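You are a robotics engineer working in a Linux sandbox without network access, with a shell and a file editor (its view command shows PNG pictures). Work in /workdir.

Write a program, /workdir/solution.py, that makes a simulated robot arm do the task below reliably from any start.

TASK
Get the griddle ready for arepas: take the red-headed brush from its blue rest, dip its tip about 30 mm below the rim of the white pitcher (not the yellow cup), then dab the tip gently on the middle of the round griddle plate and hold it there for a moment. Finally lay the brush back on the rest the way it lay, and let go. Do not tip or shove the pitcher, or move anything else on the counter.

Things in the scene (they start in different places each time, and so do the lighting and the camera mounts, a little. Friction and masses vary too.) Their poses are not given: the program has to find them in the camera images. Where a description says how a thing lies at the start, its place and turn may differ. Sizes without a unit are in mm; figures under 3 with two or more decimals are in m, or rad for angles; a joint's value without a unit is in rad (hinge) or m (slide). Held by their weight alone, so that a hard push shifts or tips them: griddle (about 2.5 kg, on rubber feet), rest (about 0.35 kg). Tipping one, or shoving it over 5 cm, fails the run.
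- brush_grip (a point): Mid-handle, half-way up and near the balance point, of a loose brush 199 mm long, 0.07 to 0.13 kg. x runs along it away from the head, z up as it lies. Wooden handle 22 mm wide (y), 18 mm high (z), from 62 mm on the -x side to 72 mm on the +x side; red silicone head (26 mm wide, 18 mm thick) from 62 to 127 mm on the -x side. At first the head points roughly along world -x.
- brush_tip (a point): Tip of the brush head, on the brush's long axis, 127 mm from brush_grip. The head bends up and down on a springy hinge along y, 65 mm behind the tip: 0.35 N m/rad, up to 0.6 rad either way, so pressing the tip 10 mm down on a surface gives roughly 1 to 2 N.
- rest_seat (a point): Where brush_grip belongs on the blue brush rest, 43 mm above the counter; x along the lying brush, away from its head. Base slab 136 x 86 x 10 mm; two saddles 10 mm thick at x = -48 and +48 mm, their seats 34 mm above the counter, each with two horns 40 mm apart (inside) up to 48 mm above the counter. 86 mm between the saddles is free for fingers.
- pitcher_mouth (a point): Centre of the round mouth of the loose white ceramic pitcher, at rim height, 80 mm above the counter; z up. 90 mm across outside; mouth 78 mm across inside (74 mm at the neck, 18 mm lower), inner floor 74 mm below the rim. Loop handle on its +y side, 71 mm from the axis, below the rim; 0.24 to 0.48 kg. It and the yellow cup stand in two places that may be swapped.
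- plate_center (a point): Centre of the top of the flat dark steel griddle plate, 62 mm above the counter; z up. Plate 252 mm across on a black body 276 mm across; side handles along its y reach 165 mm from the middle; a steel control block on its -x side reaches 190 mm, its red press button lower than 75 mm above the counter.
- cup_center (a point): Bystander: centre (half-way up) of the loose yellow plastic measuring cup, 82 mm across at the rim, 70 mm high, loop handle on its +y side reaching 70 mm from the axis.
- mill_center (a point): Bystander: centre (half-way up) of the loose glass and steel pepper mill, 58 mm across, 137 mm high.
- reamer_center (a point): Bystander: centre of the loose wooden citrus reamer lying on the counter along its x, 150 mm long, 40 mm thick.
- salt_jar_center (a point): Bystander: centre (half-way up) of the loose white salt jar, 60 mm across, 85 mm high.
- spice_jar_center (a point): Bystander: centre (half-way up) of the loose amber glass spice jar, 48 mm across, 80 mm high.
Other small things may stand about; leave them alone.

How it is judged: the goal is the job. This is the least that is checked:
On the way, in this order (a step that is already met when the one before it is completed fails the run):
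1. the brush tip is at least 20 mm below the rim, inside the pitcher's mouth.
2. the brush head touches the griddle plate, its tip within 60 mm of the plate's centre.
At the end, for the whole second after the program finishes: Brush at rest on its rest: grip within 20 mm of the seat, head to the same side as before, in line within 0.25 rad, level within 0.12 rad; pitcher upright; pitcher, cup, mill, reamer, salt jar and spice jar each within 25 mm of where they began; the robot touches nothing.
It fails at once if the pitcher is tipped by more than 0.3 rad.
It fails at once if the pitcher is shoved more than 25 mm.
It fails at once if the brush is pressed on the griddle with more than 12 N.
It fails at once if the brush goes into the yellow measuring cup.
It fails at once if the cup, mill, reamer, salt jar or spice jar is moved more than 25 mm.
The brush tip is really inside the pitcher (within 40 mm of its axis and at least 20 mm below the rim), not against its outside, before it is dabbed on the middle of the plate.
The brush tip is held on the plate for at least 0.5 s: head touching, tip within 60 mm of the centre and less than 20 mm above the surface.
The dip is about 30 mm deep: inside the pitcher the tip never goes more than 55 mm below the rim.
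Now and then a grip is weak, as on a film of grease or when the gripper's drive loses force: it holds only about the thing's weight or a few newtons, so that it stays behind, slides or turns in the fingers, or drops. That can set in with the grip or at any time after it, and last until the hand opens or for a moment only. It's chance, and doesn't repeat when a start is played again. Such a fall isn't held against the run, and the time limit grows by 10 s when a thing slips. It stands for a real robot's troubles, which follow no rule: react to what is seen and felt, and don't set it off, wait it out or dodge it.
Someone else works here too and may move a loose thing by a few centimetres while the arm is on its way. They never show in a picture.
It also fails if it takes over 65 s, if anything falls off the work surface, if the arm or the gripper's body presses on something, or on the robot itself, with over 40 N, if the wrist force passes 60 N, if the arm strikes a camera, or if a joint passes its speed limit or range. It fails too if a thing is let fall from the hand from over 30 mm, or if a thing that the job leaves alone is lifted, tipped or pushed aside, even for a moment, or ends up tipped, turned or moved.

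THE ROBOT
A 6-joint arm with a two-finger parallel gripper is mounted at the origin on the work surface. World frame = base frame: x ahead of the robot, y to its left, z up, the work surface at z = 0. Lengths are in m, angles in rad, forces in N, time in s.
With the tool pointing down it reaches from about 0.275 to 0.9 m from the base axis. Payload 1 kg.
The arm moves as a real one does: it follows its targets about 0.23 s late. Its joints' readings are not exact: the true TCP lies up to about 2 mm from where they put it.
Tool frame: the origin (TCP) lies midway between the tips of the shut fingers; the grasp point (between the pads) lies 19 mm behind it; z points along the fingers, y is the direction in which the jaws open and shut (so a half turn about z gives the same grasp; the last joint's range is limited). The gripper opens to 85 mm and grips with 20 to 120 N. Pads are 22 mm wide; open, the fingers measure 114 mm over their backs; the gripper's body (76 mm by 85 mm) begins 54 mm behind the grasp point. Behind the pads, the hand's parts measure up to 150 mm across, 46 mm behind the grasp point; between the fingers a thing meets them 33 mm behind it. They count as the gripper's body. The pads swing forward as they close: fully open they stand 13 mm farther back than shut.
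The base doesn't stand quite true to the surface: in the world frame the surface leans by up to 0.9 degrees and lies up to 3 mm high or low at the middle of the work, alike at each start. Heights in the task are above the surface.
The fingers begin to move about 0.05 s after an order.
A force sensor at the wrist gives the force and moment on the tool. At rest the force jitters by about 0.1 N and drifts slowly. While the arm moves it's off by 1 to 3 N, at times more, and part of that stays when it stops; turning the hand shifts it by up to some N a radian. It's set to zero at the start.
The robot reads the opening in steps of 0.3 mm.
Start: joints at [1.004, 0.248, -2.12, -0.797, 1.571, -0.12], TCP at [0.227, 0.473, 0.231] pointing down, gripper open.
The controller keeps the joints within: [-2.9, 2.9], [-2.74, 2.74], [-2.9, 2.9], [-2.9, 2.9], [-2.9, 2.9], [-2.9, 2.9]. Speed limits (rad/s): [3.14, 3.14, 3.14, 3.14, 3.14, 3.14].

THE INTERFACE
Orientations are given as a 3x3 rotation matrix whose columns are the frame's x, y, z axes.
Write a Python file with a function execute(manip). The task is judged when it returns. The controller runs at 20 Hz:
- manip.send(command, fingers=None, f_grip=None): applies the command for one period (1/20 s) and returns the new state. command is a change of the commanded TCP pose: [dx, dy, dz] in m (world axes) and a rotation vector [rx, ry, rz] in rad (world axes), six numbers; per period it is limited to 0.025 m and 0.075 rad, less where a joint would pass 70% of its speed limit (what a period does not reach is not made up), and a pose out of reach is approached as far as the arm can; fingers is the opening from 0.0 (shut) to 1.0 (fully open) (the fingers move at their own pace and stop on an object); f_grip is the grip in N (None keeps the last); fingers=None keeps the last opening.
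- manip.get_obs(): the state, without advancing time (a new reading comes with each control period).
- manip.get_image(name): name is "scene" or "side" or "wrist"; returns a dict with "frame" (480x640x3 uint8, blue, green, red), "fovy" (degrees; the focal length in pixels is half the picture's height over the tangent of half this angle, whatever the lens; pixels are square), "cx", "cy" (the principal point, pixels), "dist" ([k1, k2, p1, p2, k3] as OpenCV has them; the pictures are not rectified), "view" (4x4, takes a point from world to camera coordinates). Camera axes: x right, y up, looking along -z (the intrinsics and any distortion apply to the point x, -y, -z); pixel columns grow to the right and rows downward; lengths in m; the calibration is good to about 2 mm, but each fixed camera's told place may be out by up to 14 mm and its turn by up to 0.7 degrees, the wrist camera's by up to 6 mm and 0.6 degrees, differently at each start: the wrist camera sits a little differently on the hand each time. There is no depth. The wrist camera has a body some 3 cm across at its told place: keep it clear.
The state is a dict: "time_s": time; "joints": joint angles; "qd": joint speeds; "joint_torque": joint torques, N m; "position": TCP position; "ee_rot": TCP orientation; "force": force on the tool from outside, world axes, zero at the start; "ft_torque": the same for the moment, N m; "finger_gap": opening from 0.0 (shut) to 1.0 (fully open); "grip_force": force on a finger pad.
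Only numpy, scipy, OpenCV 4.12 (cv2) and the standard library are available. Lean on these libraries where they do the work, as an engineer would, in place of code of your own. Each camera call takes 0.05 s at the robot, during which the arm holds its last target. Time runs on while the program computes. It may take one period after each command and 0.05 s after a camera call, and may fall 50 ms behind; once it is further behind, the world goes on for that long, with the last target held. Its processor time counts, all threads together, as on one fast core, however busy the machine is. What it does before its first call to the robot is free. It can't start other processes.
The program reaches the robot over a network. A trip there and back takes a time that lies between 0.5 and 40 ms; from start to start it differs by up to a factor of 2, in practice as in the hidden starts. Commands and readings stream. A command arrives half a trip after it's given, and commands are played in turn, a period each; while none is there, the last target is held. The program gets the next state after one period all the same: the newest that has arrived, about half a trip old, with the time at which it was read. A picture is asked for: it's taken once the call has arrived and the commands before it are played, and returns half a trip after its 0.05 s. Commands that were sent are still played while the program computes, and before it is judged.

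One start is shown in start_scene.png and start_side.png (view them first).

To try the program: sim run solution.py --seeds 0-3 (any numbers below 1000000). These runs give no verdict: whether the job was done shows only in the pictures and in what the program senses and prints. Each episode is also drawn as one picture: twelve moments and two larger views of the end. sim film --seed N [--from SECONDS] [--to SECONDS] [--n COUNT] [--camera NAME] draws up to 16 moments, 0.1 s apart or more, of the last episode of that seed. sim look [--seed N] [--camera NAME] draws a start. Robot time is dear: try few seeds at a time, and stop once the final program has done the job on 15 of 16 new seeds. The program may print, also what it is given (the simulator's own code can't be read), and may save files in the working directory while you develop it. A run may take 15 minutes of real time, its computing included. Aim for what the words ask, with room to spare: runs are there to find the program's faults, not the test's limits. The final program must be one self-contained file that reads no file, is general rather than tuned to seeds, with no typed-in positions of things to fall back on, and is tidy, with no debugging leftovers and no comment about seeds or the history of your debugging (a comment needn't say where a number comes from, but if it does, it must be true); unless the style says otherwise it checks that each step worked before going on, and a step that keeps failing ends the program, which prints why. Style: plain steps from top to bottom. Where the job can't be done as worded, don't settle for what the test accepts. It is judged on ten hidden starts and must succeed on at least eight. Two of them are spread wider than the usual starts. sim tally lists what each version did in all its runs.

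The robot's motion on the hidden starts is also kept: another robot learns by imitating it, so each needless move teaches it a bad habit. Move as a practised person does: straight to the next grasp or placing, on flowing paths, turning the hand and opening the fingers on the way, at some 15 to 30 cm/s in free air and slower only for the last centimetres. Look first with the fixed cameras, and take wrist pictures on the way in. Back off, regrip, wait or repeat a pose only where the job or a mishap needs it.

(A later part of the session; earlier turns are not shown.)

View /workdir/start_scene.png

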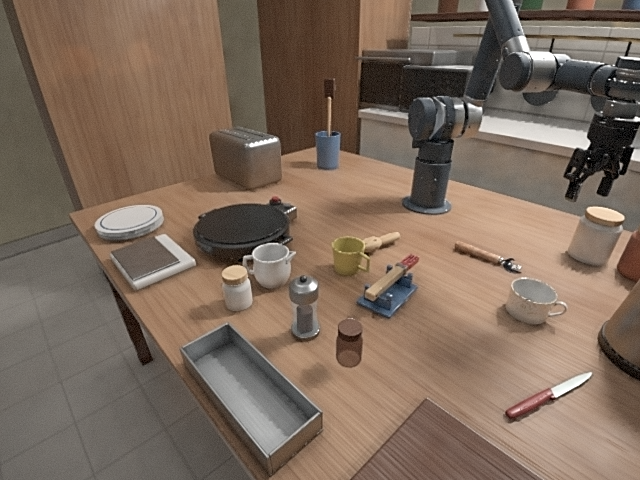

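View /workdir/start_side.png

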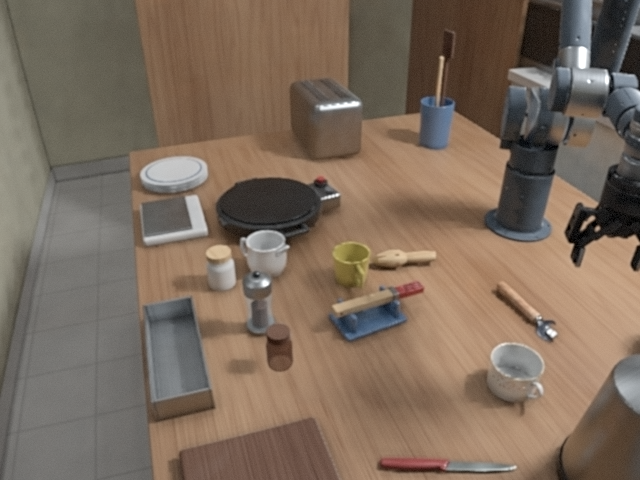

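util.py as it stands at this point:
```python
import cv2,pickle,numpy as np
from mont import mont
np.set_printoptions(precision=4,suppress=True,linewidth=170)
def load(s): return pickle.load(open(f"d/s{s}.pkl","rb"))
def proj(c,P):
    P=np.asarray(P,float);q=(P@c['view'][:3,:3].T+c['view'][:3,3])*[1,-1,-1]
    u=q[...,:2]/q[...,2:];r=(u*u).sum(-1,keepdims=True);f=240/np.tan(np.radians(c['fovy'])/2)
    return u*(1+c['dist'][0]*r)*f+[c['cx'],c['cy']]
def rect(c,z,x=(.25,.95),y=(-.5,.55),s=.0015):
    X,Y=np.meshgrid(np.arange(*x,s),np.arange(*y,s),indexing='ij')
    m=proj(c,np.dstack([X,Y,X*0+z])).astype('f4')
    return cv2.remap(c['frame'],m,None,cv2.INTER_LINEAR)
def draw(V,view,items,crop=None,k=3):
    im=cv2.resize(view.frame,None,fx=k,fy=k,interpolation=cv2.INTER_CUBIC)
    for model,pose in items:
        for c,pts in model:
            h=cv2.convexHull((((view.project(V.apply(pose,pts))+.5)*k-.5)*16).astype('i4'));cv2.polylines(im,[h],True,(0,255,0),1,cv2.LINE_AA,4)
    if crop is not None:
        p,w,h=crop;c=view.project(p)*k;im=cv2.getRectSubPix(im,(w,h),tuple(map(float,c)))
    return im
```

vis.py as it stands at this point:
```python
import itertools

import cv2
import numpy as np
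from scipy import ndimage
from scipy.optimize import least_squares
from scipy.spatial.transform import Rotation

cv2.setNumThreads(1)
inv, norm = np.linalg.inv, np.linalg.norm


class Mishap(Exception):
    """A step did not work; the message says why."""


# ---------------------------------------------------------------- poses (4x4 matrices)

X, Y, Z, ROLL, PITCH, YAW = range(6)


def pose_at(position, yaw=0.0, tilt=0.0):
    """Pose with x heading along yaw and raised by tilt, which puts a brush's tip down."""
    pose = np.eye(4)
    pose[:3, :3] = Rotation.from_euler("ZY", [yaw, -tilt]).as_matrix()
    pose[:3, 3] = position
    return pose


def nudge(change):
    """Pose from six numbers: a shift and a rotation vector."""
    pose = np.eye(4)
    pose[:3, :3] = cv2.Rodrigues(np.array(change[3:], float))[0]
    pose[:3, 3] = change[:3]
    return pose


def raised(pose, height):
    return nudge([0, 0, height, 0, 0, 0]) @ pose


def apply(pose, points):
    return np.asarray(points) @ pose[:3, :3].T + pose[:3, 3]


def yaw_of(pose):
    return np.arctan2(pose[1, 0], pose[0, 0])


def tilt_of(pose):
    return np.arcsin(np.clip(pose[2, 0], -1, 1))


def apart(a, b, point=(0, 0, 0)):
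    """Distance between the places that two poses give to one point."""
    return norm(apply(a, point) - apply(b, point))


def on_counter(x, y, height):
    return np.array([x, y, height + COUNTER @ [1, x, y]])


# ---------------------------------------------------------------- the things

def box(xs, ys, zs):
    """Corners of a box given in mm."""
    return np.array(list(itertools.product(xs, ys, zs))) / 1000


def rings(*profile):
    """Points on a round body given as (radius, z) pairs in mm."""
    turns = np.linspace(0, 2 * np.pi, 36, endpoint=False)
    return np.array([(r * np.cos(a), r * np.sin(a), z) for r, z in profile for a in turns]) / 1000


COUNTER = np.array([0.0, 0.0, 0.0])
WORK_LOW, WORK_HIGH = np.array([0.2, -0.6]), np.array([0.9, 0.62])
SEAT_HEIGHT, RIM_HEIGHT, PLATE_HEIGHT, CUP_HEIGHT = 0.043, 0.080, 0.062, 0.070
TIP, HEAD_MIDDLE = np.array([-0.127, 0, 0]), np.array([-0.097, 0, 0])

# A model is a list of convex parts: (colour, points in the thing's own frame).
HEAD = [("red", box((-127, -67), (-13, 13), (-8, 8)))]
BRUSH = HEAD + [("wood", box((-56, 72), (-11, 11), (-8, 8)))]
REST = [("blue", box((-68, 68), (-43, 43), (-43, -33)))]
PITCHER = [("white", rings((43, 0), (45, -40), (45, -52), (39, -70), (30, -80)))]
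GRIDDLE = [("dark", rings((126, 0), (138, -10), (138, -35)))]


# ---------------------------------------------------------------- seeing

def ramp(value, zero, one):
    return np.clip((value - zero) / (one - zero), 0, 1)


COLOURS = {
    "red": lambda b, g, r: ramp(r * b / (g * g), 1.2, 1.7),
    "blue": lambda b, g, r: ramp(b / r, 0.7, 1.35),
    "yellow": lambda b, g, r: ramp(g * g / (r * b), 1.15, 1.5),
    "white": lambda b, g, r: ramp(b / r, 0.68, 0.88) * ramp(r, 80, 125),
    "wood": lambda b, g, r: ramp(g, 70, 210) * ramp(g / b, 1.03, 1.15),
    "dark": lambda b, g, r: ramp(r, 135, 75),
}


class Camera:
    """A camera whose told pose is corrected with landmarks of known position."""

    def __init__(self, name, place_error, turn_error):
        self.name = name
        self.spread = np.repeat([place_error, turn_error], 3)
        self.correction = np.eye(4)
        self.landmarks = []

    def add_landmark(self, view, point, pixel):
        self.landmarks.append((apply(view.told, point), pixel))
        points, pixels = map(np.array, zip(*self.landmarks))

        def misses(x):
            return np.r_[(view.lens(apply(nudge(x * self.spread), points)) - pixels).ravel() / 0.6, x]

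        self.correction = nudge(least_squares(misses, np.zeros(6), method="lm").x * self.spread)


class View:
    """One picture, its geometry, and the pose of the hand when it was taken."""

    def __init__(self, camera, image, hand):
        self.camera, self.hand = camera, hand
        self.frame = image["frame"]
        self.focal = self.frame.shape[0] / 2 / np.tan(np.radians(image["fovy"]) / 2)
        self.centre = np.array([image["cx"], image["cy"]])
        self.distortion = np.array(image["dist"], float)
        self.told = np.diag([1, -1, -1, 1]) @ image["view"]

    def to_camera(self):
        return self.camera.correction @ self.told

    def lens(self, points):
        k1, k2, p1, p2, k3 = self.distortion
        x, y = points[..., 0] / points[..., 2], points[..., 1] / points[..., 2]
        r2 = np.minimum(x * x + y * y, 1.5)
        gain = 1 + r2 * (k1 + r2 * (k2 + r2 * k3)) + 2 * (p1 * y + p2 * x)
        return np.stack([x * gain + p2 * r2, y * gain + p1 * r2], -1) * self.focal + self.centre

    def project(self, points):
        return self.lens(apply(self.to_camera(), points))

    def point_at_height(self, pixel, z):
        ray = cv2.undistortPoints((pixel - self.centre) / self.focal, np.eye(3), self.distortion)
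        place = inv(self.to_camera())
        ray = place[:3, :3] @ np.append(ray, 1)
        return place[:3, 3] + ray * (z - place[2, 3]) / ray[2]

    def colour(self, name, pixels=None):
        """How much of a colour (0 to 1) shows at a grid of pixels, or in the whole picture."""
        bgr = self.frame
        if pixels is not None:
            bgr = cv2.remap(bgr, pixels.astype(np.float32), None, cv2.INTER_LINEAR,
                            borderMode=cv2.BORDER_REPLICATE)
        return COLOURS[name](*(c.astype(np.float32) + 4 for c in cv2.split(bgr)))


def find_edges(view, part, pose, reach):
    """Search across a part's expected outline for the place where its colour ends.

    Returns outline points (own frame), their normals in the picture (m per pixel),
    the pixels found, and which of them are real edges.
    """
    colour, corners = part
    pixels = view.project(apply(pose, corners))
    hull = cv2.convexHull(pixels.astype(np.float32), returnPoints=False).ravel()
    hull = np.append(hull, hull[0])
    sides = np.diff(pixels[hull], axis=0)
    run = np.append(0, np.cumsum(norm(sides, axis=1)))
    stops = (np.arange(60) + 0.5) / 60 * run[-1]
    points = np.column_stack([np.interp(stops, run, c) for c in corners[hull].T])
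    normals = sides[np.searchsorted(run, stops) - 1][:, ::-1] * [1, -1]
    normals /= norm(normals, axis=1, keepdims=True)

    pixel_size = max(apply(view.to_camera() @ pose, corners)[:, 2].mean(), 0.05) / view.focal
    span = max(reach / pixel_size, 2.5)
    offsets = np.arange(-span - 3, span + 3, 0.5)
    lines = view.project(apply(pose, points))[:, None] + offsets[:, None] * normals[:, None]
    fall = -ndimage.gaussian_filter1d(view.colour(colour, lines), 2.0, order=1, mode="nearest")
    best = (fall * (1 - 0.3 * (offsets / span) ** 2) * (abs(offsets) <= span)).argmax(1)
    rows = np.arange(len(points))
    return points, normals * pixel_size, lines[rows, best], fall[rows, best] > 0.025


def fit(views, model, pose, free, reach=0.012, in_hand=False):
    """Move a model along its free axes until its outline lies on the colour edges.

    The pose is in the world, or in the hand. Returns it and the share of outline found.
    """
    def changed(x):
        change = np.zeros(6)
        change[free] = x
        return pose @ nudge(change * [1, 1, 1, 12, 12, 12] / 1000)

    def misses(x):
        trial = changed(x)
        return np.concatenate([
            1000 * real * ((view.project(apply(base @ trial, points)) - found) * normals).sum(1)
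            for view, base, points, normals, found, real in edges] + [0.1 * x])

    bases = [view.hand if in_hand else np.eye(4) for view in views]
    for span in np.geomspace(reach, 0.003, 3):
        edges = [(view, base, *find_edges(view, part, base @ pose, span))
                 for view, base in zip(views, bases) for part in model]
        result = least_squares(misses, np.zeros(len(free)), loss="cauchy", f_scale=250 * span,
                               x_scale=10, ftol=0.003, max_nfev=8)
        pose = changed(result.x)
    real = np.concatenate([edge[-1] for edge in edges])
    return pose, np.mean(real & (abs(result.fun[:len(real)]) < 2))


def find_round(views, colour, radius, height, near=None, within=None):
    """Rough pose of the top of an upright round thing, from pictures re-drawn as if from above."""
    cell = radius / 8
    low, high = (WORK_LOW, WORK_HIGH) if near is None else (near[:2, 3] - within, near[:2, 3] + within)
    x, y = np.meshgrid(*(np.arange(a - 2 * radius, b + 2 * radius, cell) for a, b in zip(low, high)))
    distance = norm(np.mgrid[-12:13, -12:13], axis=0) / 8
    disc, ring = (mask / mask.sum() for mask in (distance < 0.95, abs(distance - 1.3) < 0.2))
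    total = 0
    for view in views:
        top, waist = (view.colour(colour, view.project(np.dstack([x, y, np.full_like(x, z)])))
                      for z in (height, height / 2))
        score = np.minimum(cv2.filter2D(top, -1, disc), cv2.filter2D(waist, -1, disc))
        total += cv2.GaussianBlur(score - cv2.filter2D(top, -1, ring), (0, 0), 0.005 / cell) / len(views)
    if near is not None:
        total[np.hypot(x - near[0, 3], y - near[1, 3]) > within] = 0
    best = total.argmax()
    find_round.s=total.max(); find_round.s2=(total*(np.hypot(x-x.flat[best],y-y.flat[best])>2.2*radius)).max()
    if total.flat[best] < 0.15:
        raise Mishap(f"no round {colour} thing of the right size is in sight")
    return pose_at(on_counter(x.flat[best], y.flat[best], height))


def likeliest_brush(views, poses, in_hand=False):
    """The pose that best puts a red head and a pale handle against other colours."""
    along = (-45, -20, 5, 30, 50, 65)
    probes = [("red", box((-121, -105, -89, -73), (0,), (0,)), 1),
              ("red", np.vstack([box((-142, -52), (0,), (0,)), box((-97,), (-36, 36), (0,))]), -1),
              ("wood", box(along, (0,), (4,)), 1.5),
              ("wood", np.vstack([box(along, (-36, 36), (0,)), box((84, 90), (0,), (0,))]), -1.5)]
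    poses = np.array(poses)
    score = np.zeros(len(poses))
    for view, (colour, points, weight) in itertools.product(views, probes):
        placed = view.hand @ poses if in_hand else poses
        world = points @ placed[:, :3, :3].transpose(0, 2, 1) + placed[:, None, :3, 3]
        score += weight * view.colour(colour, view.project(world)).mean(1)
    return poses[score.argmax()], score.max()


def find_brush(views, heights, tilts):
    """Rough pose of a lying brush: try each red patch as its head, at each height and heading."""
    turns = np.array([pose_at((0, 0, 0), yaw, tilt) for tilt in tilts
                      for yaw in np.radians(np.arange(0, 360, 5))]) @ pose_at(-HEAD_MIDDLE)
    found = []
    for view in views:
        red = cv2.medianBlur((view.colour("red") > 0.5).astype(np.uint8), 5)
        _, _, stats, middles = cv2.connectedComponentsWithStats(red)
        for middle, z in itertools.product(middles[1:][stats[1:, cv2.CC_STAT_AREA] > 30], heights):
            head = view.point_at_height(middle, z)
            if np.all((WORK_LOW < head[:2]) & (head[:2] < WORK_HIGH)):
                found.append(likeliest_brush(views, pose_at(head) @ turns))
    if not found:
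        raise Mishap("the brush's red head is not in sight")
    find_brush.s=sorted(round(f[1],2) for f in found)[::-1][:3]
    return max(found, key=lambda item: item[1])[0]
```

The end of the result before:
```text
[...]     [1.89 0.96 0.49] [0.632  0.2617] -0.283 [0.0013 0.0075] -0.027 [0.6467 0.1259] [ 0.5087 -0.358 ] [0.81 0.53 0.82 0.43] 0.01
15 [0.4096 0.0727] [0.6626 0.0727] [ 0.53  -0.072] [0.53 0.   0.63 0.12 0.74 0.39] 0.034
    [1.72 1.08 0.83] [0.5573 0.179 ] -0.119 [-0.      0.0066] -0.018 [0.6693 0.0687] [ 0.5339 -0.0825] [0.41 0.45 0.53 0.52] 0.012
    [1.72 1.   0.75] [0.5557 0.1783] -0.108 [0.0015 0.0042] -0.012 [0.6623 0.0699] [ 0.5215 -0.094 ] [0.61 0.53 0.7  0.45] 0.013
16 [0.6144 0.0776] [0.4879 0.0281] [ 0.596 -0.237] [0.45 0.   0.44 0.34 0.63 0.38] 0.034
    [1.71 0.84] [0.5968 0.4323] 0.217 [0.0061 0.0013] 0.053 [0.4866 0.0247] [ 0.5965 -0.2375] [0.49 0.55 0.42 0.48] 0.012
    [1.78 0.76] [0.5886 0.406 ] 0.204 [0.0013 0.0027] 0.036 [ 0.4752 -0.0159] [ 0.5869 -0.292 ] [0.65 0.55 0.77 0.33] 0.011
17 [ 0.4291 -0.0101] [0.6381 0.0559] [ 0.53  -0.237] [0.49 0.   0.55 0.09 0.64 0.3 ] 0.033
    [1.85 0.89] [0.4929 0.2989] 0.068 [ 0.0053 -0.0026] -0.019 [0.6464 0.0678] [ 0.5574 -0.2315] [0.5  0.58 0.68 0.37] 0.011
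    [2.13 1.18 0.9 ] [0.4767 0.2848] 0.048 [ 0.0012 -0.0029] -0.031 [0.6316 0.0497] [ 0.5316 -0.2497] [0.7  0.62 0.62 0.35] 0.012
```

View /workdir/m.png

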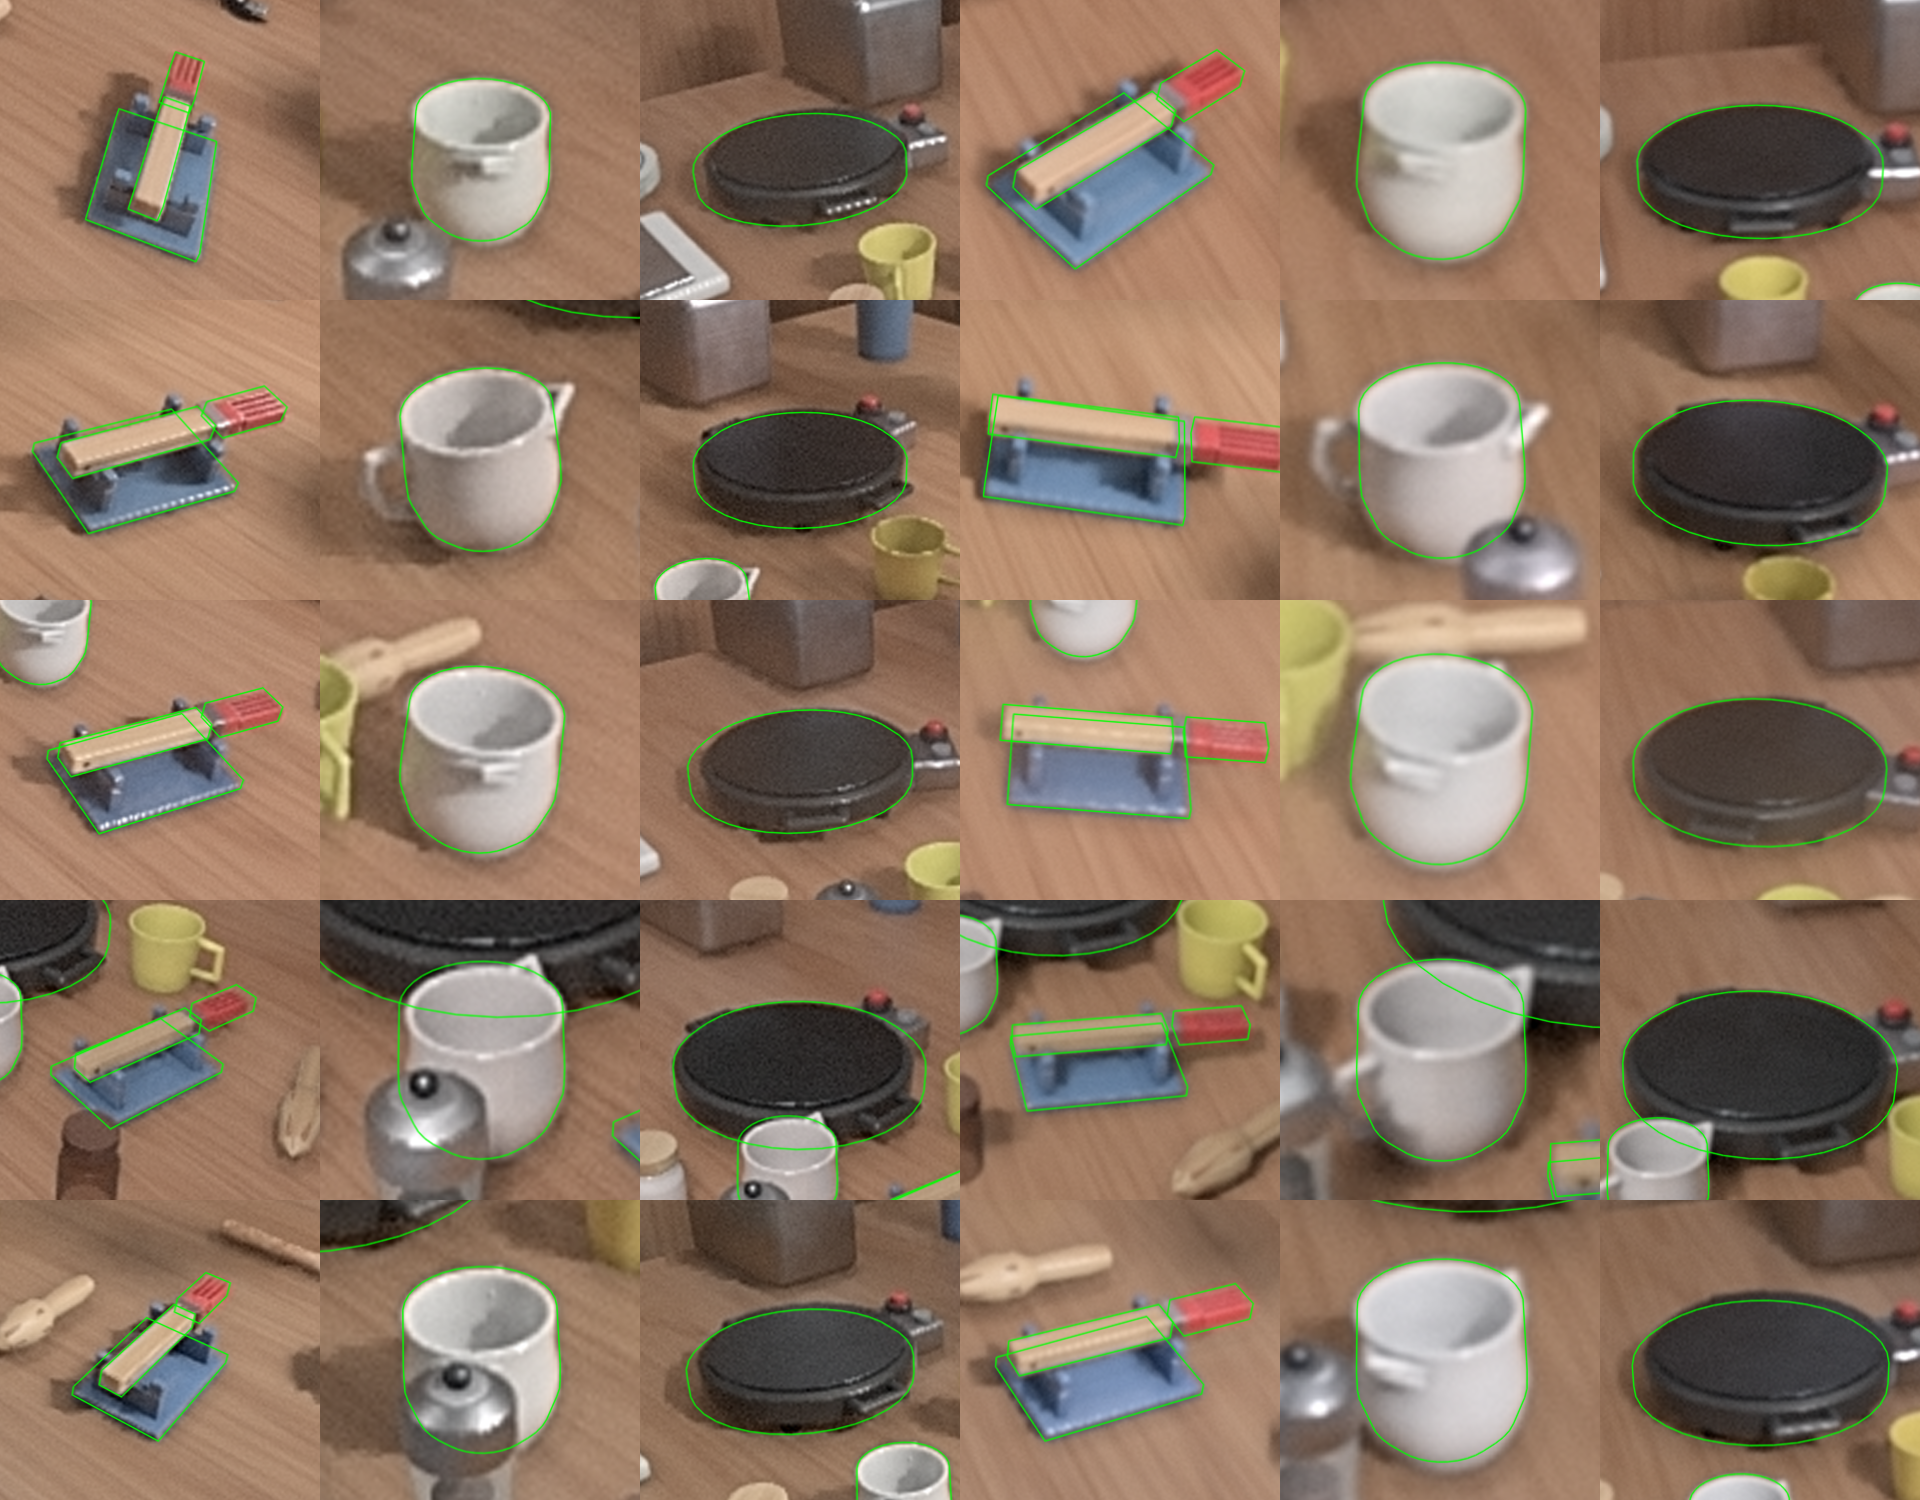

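```bash
cd /workdir; cat >> vis.py <<'E'


def calibrate_on_fingers(view):
    """Correct the wrist camera with the front inner corners of the fully open pads."""
    for side in (-1, 1):
        corner = apply(view.hand, [0.011, side * 0.0425, -0.013])
        pixels = np.mgrid[-30:46, -35:36][::-1].transpose(1, 2, 0) + view.project(corner).round()
        dark = cv2.morphologyEx((view.colour("dark", pixels) > 0.4).astype(np.uint8),
                                cv2.MORPH_OPEN, np.ones((4, 4), np.uint8)[:3,:3])
        _, labels, stats, _ = cv2.connectedComponentsWithStats(dark)
        pad = pixels[labels == 1 + stats[1:, cv2.CC_STAT_AREA].argmax()]
        view.camera.add_landmark(view, corner, pad[(pad @ [side, 1]).argmin()])
E
cat > t4.py <<'E'
from util import *
import vis as V,time
from vis import *
def H(o):
    T=np.eye(4);T[:3,:3]=o['ee_rot'];T[:3,3]=o['position'];return T
L=[];D=[]
for s in range(18):
    d=load(s);v=View(Camera('wrist',.003,.005),d['wrist'],H(d['obs']));calibrate_on_fingers(v)
    px=[l[1] for l in v.camera.landmarks]
    print(s,px,px[1]-px[0],v.camera.correction[:3,3]*1000)
    P=[([('',box((-11,11),(sd*42.5,sd*49.5),(-13,-50)))],v.hand) for sd in(-1,1)]
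    L+=[draw(V,v,P,(apply(v.hand,[.008,sd*.044,-.02]),240,300),2.5) for sd in(-1,1)]
    vs=[View(Camera(n,.007,.006),d[n],np.eye(4)) for n in('scene','side')]
    pl=find_round(vs,'dark',.132,.062);pit=find_round(vs,'white',.044,.08,find_round(vs,'yellow',.039,.07),.33)
    for v in vs: D.append((v,fit([v],GRIDDLE,pl,[X,Y],.03)[0],fit([v],PITCHER,pit,[X,Y],.02)[0],fit([v],BRUSH,find_brush([v],[.043],[0]),[X,Y,YAW])[0]))
mont(L,'m.png',8)
def tune(f,x,k,free,st):
    ev=lambda x:np.mean([fit([d[0]],f(x),d[k],free,.006)[1] for d in D])
    b=ev(x);print(b)
    for it in range(2):
      for i in range(len(x)):
        for sg in(-st,st):
            while 1:
                y=list(x);y[i]+=sg;e=ev(y)
                if e>b+.004:x,b=y,e
                else:break
    print(x,b)
tune(lambda x:[('dark',rings((x[0],0),(x[1],x[2]),(x[3],x[4])))],[126,138,-10,138,-35],1,[X,Y],2)
tune(lambda x:[('white',rings((x[0],0),(x[1],-40),(x[2],-52),(x[3],-70),(x[4],-80)))],[43,45,45,39,30],2,[X,Y],1)
tune(lambda x:[('red',box((-127,x[0]),(-x[1],x[1]),(-x[2],x[2]))),('wood',box((x[3],72),(-x[4],x[4]),(-x[5],x[5])))],[-67,13,8,-56,11,8],3,[X,Y,YAW],1)
log,p=pickle.load(open('d/p1.pkl','rb'))
d=load(0);cam=Camera('wrist',.003,.005);calibrate_on_fingers(View(cam,d['wrist'],H(d['obs'])))
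for i in (0,1,2,4,8,10):
    v=View(cam,p[i]['wrist'],H(p[i]['obs']));b0=pose_at([.49,.425,.043],.32)
    for fr in([X,Y,YAW],[X,Y,Z,YAW]):
        b,q=fit([v],BRUSH,b0,fr);r,qr=fit([v],REST,b0,fr);print(i,b[:3,3],round(yaw_of(b),3),round(q,2),r[:3,3],round(yaw_of(r),3),round(qr,2))
E
OMP_NUM_THREADS=1 python3 t4.py
```

View /workdir/m.png

```text
0 [array([123., 277.]), array([322., 281.])] [199.   4.] [-19.4864  -5.9112  20.3512]
1 [array([136., 318.]), array([371., 317.])] [235.  -1.] [-2.4937  4.3817 -3.3605]
2 [array([152., 319.]), array([383., 321.])] [231.   2.] [ 1.8136  5.8808 -1.0981]
3 [array([144., 312.]), array([383., 313.])] [239.   1.] [ 1.2585  2.3258 -5.7563]
4 [array([153., 303.]), array([381., 302.])] [228.  -1.] [ 1.4089 -0.0494  0.7944]
5 [array([153., 296.]), array([385., 297.])] [232.   1.] [ 2.4852 -2.4185 -1.6739]
6 [array([172., 300.]), array([390., 316.])] [218.  16.] [5.319  3.9591 6.49  ]
7 [array([141., 312.]), array([378., 312.])] [237.   0.] [-0.2726  2.3345 -4.5587]
8 [array([123., 273.]), array([322., 279.])] [199.   6.] [-19.4149  -6.99    20.2992]
9 [array([152., 312.]), array([389., 313.])] [237.   1.] [ 3.4057  2.553  -4.5903]
10 [array([142., 316.]), array([372., 315.])] [230.  -1.] [-1.8433  4.2427 -0.4764]
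11 [array([157., 319.]), array([385., 320.])] [228.   1.] [2.7757 6.0042 0.7134]
12 [array([140., 310.]), array([382., 310.])] [242.   0.] [ 0.7289  1.1411 -7.3737]
13 [array([152., 313.]), array([391., 314.])] [239.   1.] [ 3.9006  2.6905 -5.7028]
14 [array([150., 318.]), array([386., 318.])] [236.   0.] [ 2.487   4.4629 -4.0236]
15 [array([128., 313.]), array([368., 312.])] [240.  -1.] [-3.772   2.1393 -6.1978]
16 [array([142., 322.]), array([379., 323.])] [237.   1.] [ 0.0337  5.9508 -4.5701]
17 [array([126., 273.]), array([324., 275.])] [198.   2.] [-18.7265  -7.9488  21.1957]
0.4884259259259259
[128, 136, -10, 134, -35] 0.5351851851851852
0.6736111111111112
[43, 44, 44, 39, 33] 0.7467592592592593
0.6187499999999999
[-71, 11, 7, -56, 9, 8] 0.8226851851851851
0 [0.4878 0.4099 0.043 ] 0.258 0.35 [0.501 0.415 0.043] 0.375 0.47
0 [0.4878 0.4099 0.0429] 0.257 0.42 [0.4991 0.4098 0.0642] 0.375 0.87
1 [0.4886 0.4315 0.043 ] 0.419 0.09 [0.4956 0.4143 0.043 ] 0.378 0.45
1 [0.4954 0.4309 0.0605] 0.413 0.12 [0.4984 0.4086 0.065 ] 0.377 0.82
2 [0.4925 0.4292 0.043 ] 0.285 0.11 [0.4948 0.417  0.043 ] 0.374 0.4
2 [0.4943 0.4268 0.0634] 0.263 0.13 [0.4956 0.4155 0.0471] 0.375 0.43
4 [0.4933 0.4206 0.043 ] 0.332 0.25 [0.4946 0.4213 0.043 ] 0.33 0.18
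4 [0.4934 0.42   0.0498] 0.328 0.25 [0.4986 0.41   0.0735] 0.362 0.4
8 [0.4918 0.4241 0.043 ] 0.334 0.25 [0.4903 0.4309 0.043 ] 0.331 0.2
8 [0.4918 0.4238 0.0453] 0.333 0.26 [0.4927 0.4261 0.0635] 0.333 0.27
10 [0.4893 0.431  0.043 ] 0.419 0.12 [0.4955 0.4147 0.043 ] 0.378 0.43
10 [0.5007 0.4288 0.0744] 0.401 0.2 [0.4948 0.4166 0.0362] 0.377 0.45
```

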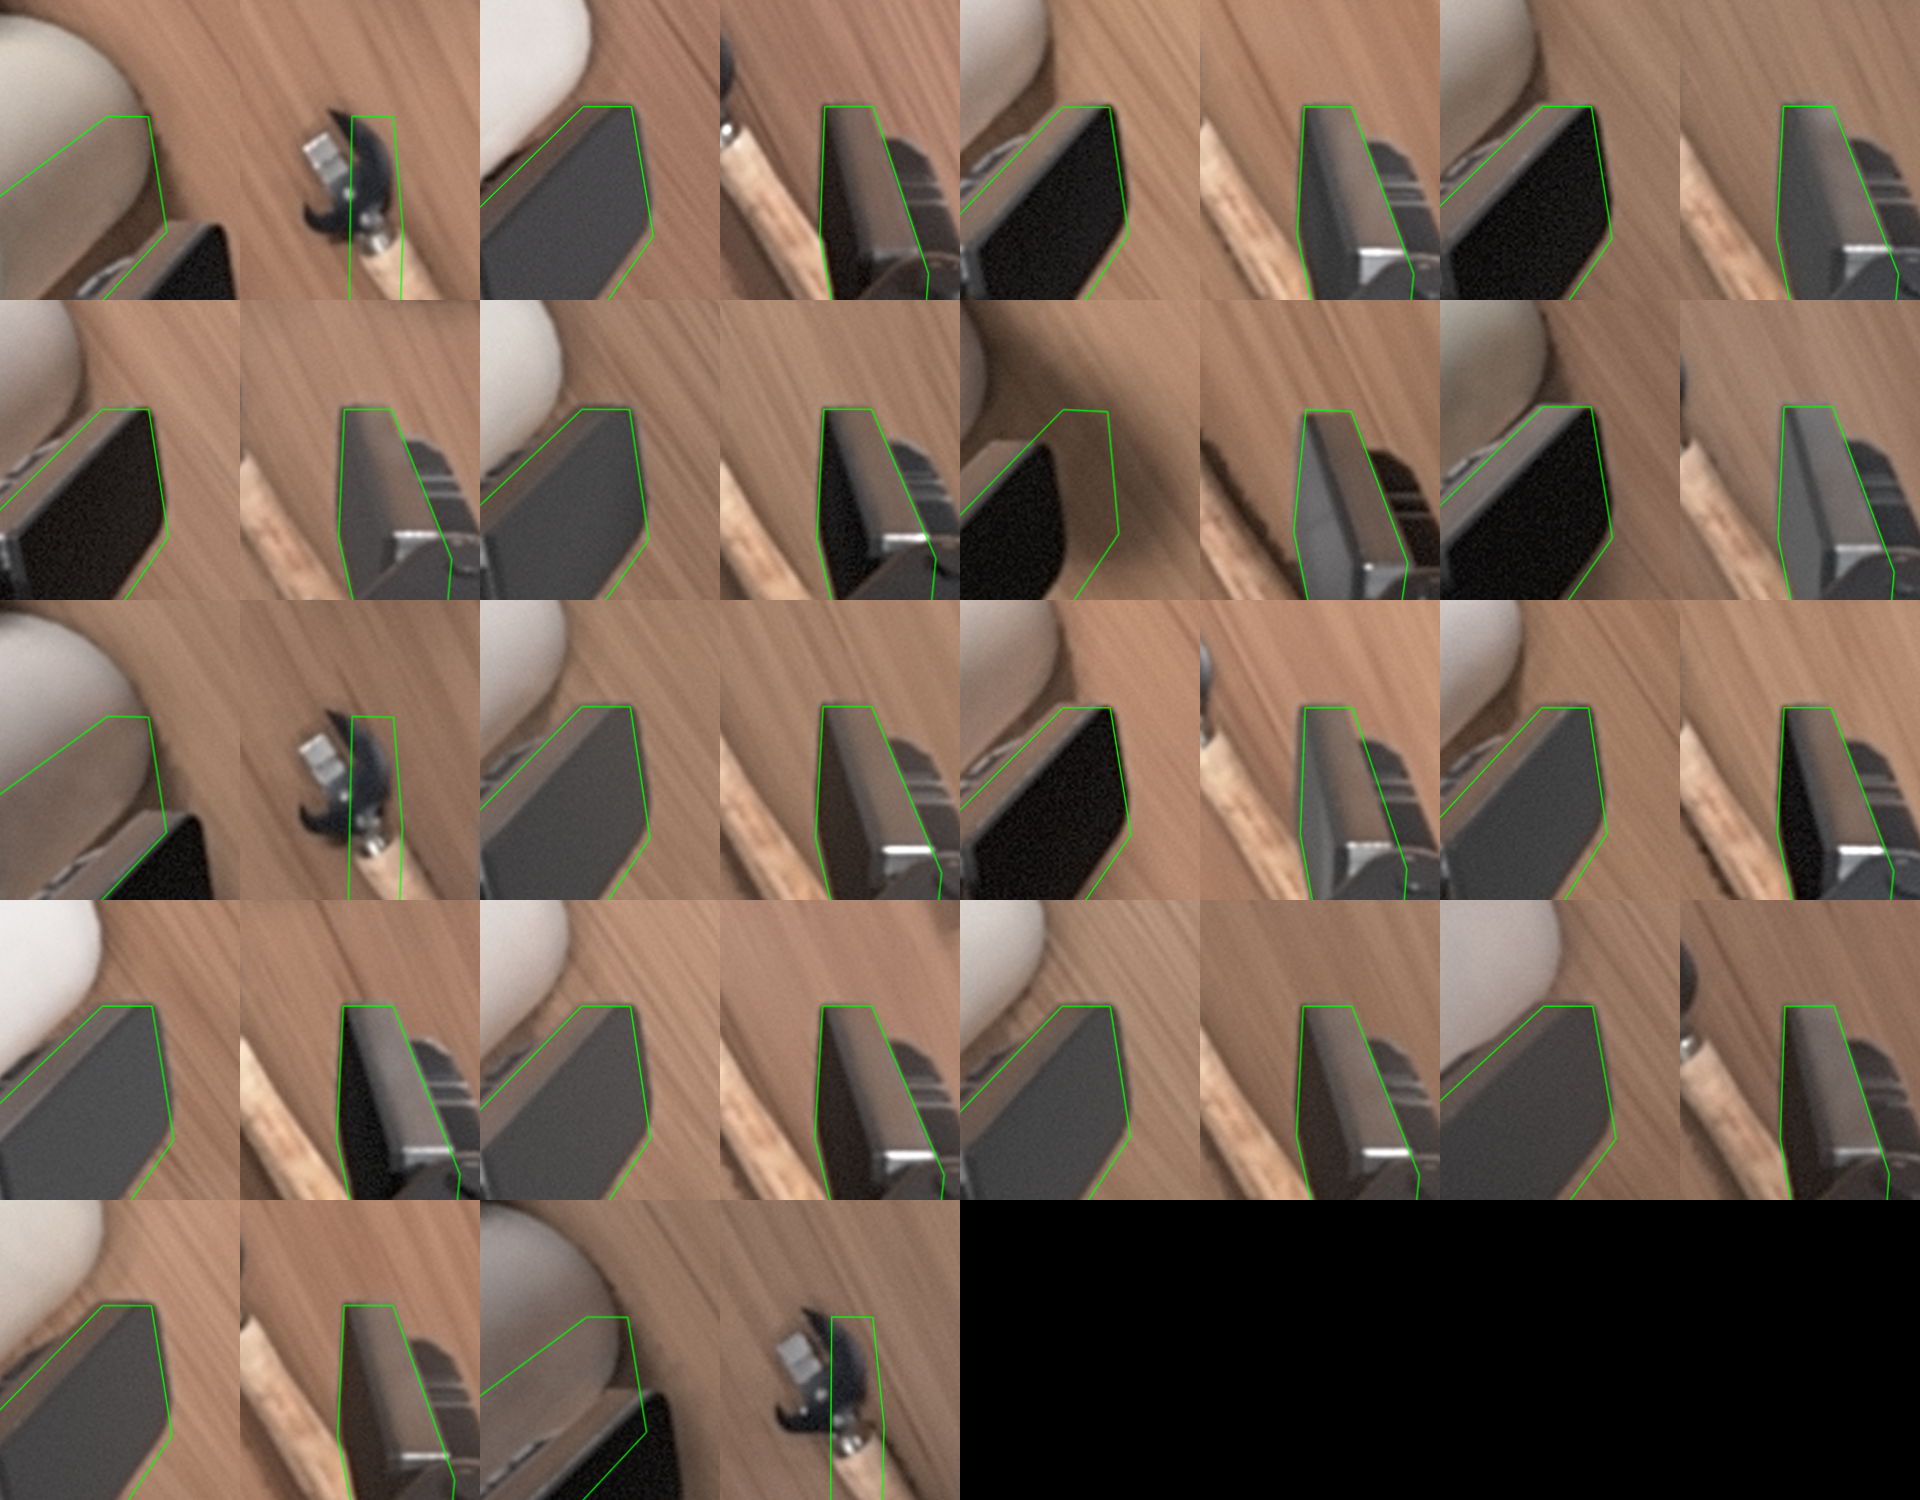

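```bash
cd /workdir; python3 - <<'E'
s=open('vis.py').read()
s=s[:s.index('def calibrate_on_fingers')]+'''def calibrate_on_fingers(view):
    """Correct the wrist camera with the place where it sees the tips of the fully open pads."""
    seen, share = fit([view], FINGERTIPS, np.eye(4), [X, Y, Z], reach=0.009, in_hand=True)
    print(seen[:3,3]*1000,share)
    if share > 0.3 and norm(seen[:3, 3]) < 0.012:
        for _, corners in FINGERTIPS:
            middle = corners.mean(0)
            view.camera.add_landmark(view, apply(view.hand, middle),
                                     view.project(apply(view.hand @ seen, middle)))
'''
s=s.replace('box((-127, -67), (-13, 13), (-8, 8))','box((-127, -68), (-12, 12), (-7.5, 7.5))').replace('(-56, 72), (-11, 11)','(-56, 72), (-10, 10)')
s=s.replace('(43, 0), (45, -40), (45, -52), (39, -70), (30, -80)','(43, 0), (44, -52), (39, -70), (33, -80)').replace('rings((126, 0), (138, -10), (138, -35)))]','''rings((127, 0), (136, -10), (135, -35)))]
FINGERTIPS = [("dark", box((-11, 11), (side * 42.5, side * 49), (-28, -13))) for side in (-1, 1)]''')
s=s.replace('1.2, 1.7','1.15, 1.55').replace('f_scale=250 * span','f_scale=0.7 + 180 * span')
open('vis.py','w').write(s)
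E
sed -i '/^tune/d; s/^    px=.*//; s/^    print(s,px.*//' t4.py; OMP_NUM_THREADS=1 python3 t4.py
```

View /workdir/m.png

```text
[-4.2723  3.2238 -5.3454] 0.65
[-3.04   -3.3966 -3.5922] 0.6416666666666667
[-6.1394  1.7862 -1.583 ] 0.625
[-1.6723  1.2568 -4.5798] 0.6166666666666667
[-4.2601  1.0068  2.0728] 0.6
[ 3.9637  2.3196 -0.2865] 0.7083333333333334
[-2.6989  3.0284 -5.6304] 0.625
[-1.7973 -0.5609 -3.3186] 0.6
[-4.0067 -0.7054 -2.777 ] 0.6166666666666667
[-1.0913  3.4147 -4.1773] 0.6416666666666667
[-5.6981 -2.9527  0.9062] 0.6166666666666667
[-6.3977  2.7064 -0.1064] 0.6583333333333333
[ 0.1832  0.491  -6.057 ] 0.5666666666666667
[-3.1378  4.0814 -4.5731] 0.5833333333333334
[-2.9277  2.3052 -4.1168] 0.6666666666666666
[ 0.5744 -4.6874 -5.8109] 0.6666666666666666
[-3.244  -0.2025 -6.1153] 0.6583333333333333
[ 0.0394  0.2107 -3.5464] 0.6416666666666667
[-4.2723  3.2238 -5.3454] 0.65
0 [0.4948 0.4392 0.043 ] 0.37 0.88 [0.4926 0.4414 0.043 ] 0.398 0.72
0 [0.4954 0.44   0.036 ] 0.37 0.92 [0.4938 0.4427 0.0338] 0.401 0.85
1 [0.4919 0.4328 0.043 ] 0.368 0.78 [0.4956 0.437  0.043 ] 0.404 0.82
1 [0.4857 0.4321 0.0344] 0.37 0.8 [0.4954 0.4382 0.0352] 0.405 0.78
2 [0.4981 0.4313 0.043 ] 0.363 0.42 [0.4962 0.4354 0.043 ] 0.412 0.48
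2 [0.458  0.4254 0.0119] 0.344 0.64 [0.4962 0.4354 0.0358] 0.406 0.72
4 [0.4807 0.4234 0.043 ] 0.365 0.12 [0.4956 0.4396 0.043 ] 0.404 0.4
4 [0.4987 0.4274 0.062 ] 0.361 0.15 [0.4953 0.4392 0.0335] 0.401 0.48
8 [0.4901 0.4325 0.043 ] 0.38 0.18 [0.4956 0.4409 0.043 ] 0.402 0.38
8 [0.4971 0.4332 0.0566] 0.376 0.18 [0.4949 0.4404 0.0317] 0.399 0.5
10 [0.4915 0.4308 0.043 ] 0.361 0.72 [0.4958 0.4363 0.043 ] 0.409 0.7
10 [0.4849 0.43   0.0336] 0.363 0.75 [0.4954 0.4377 0.0359] 0.405 0.73
```

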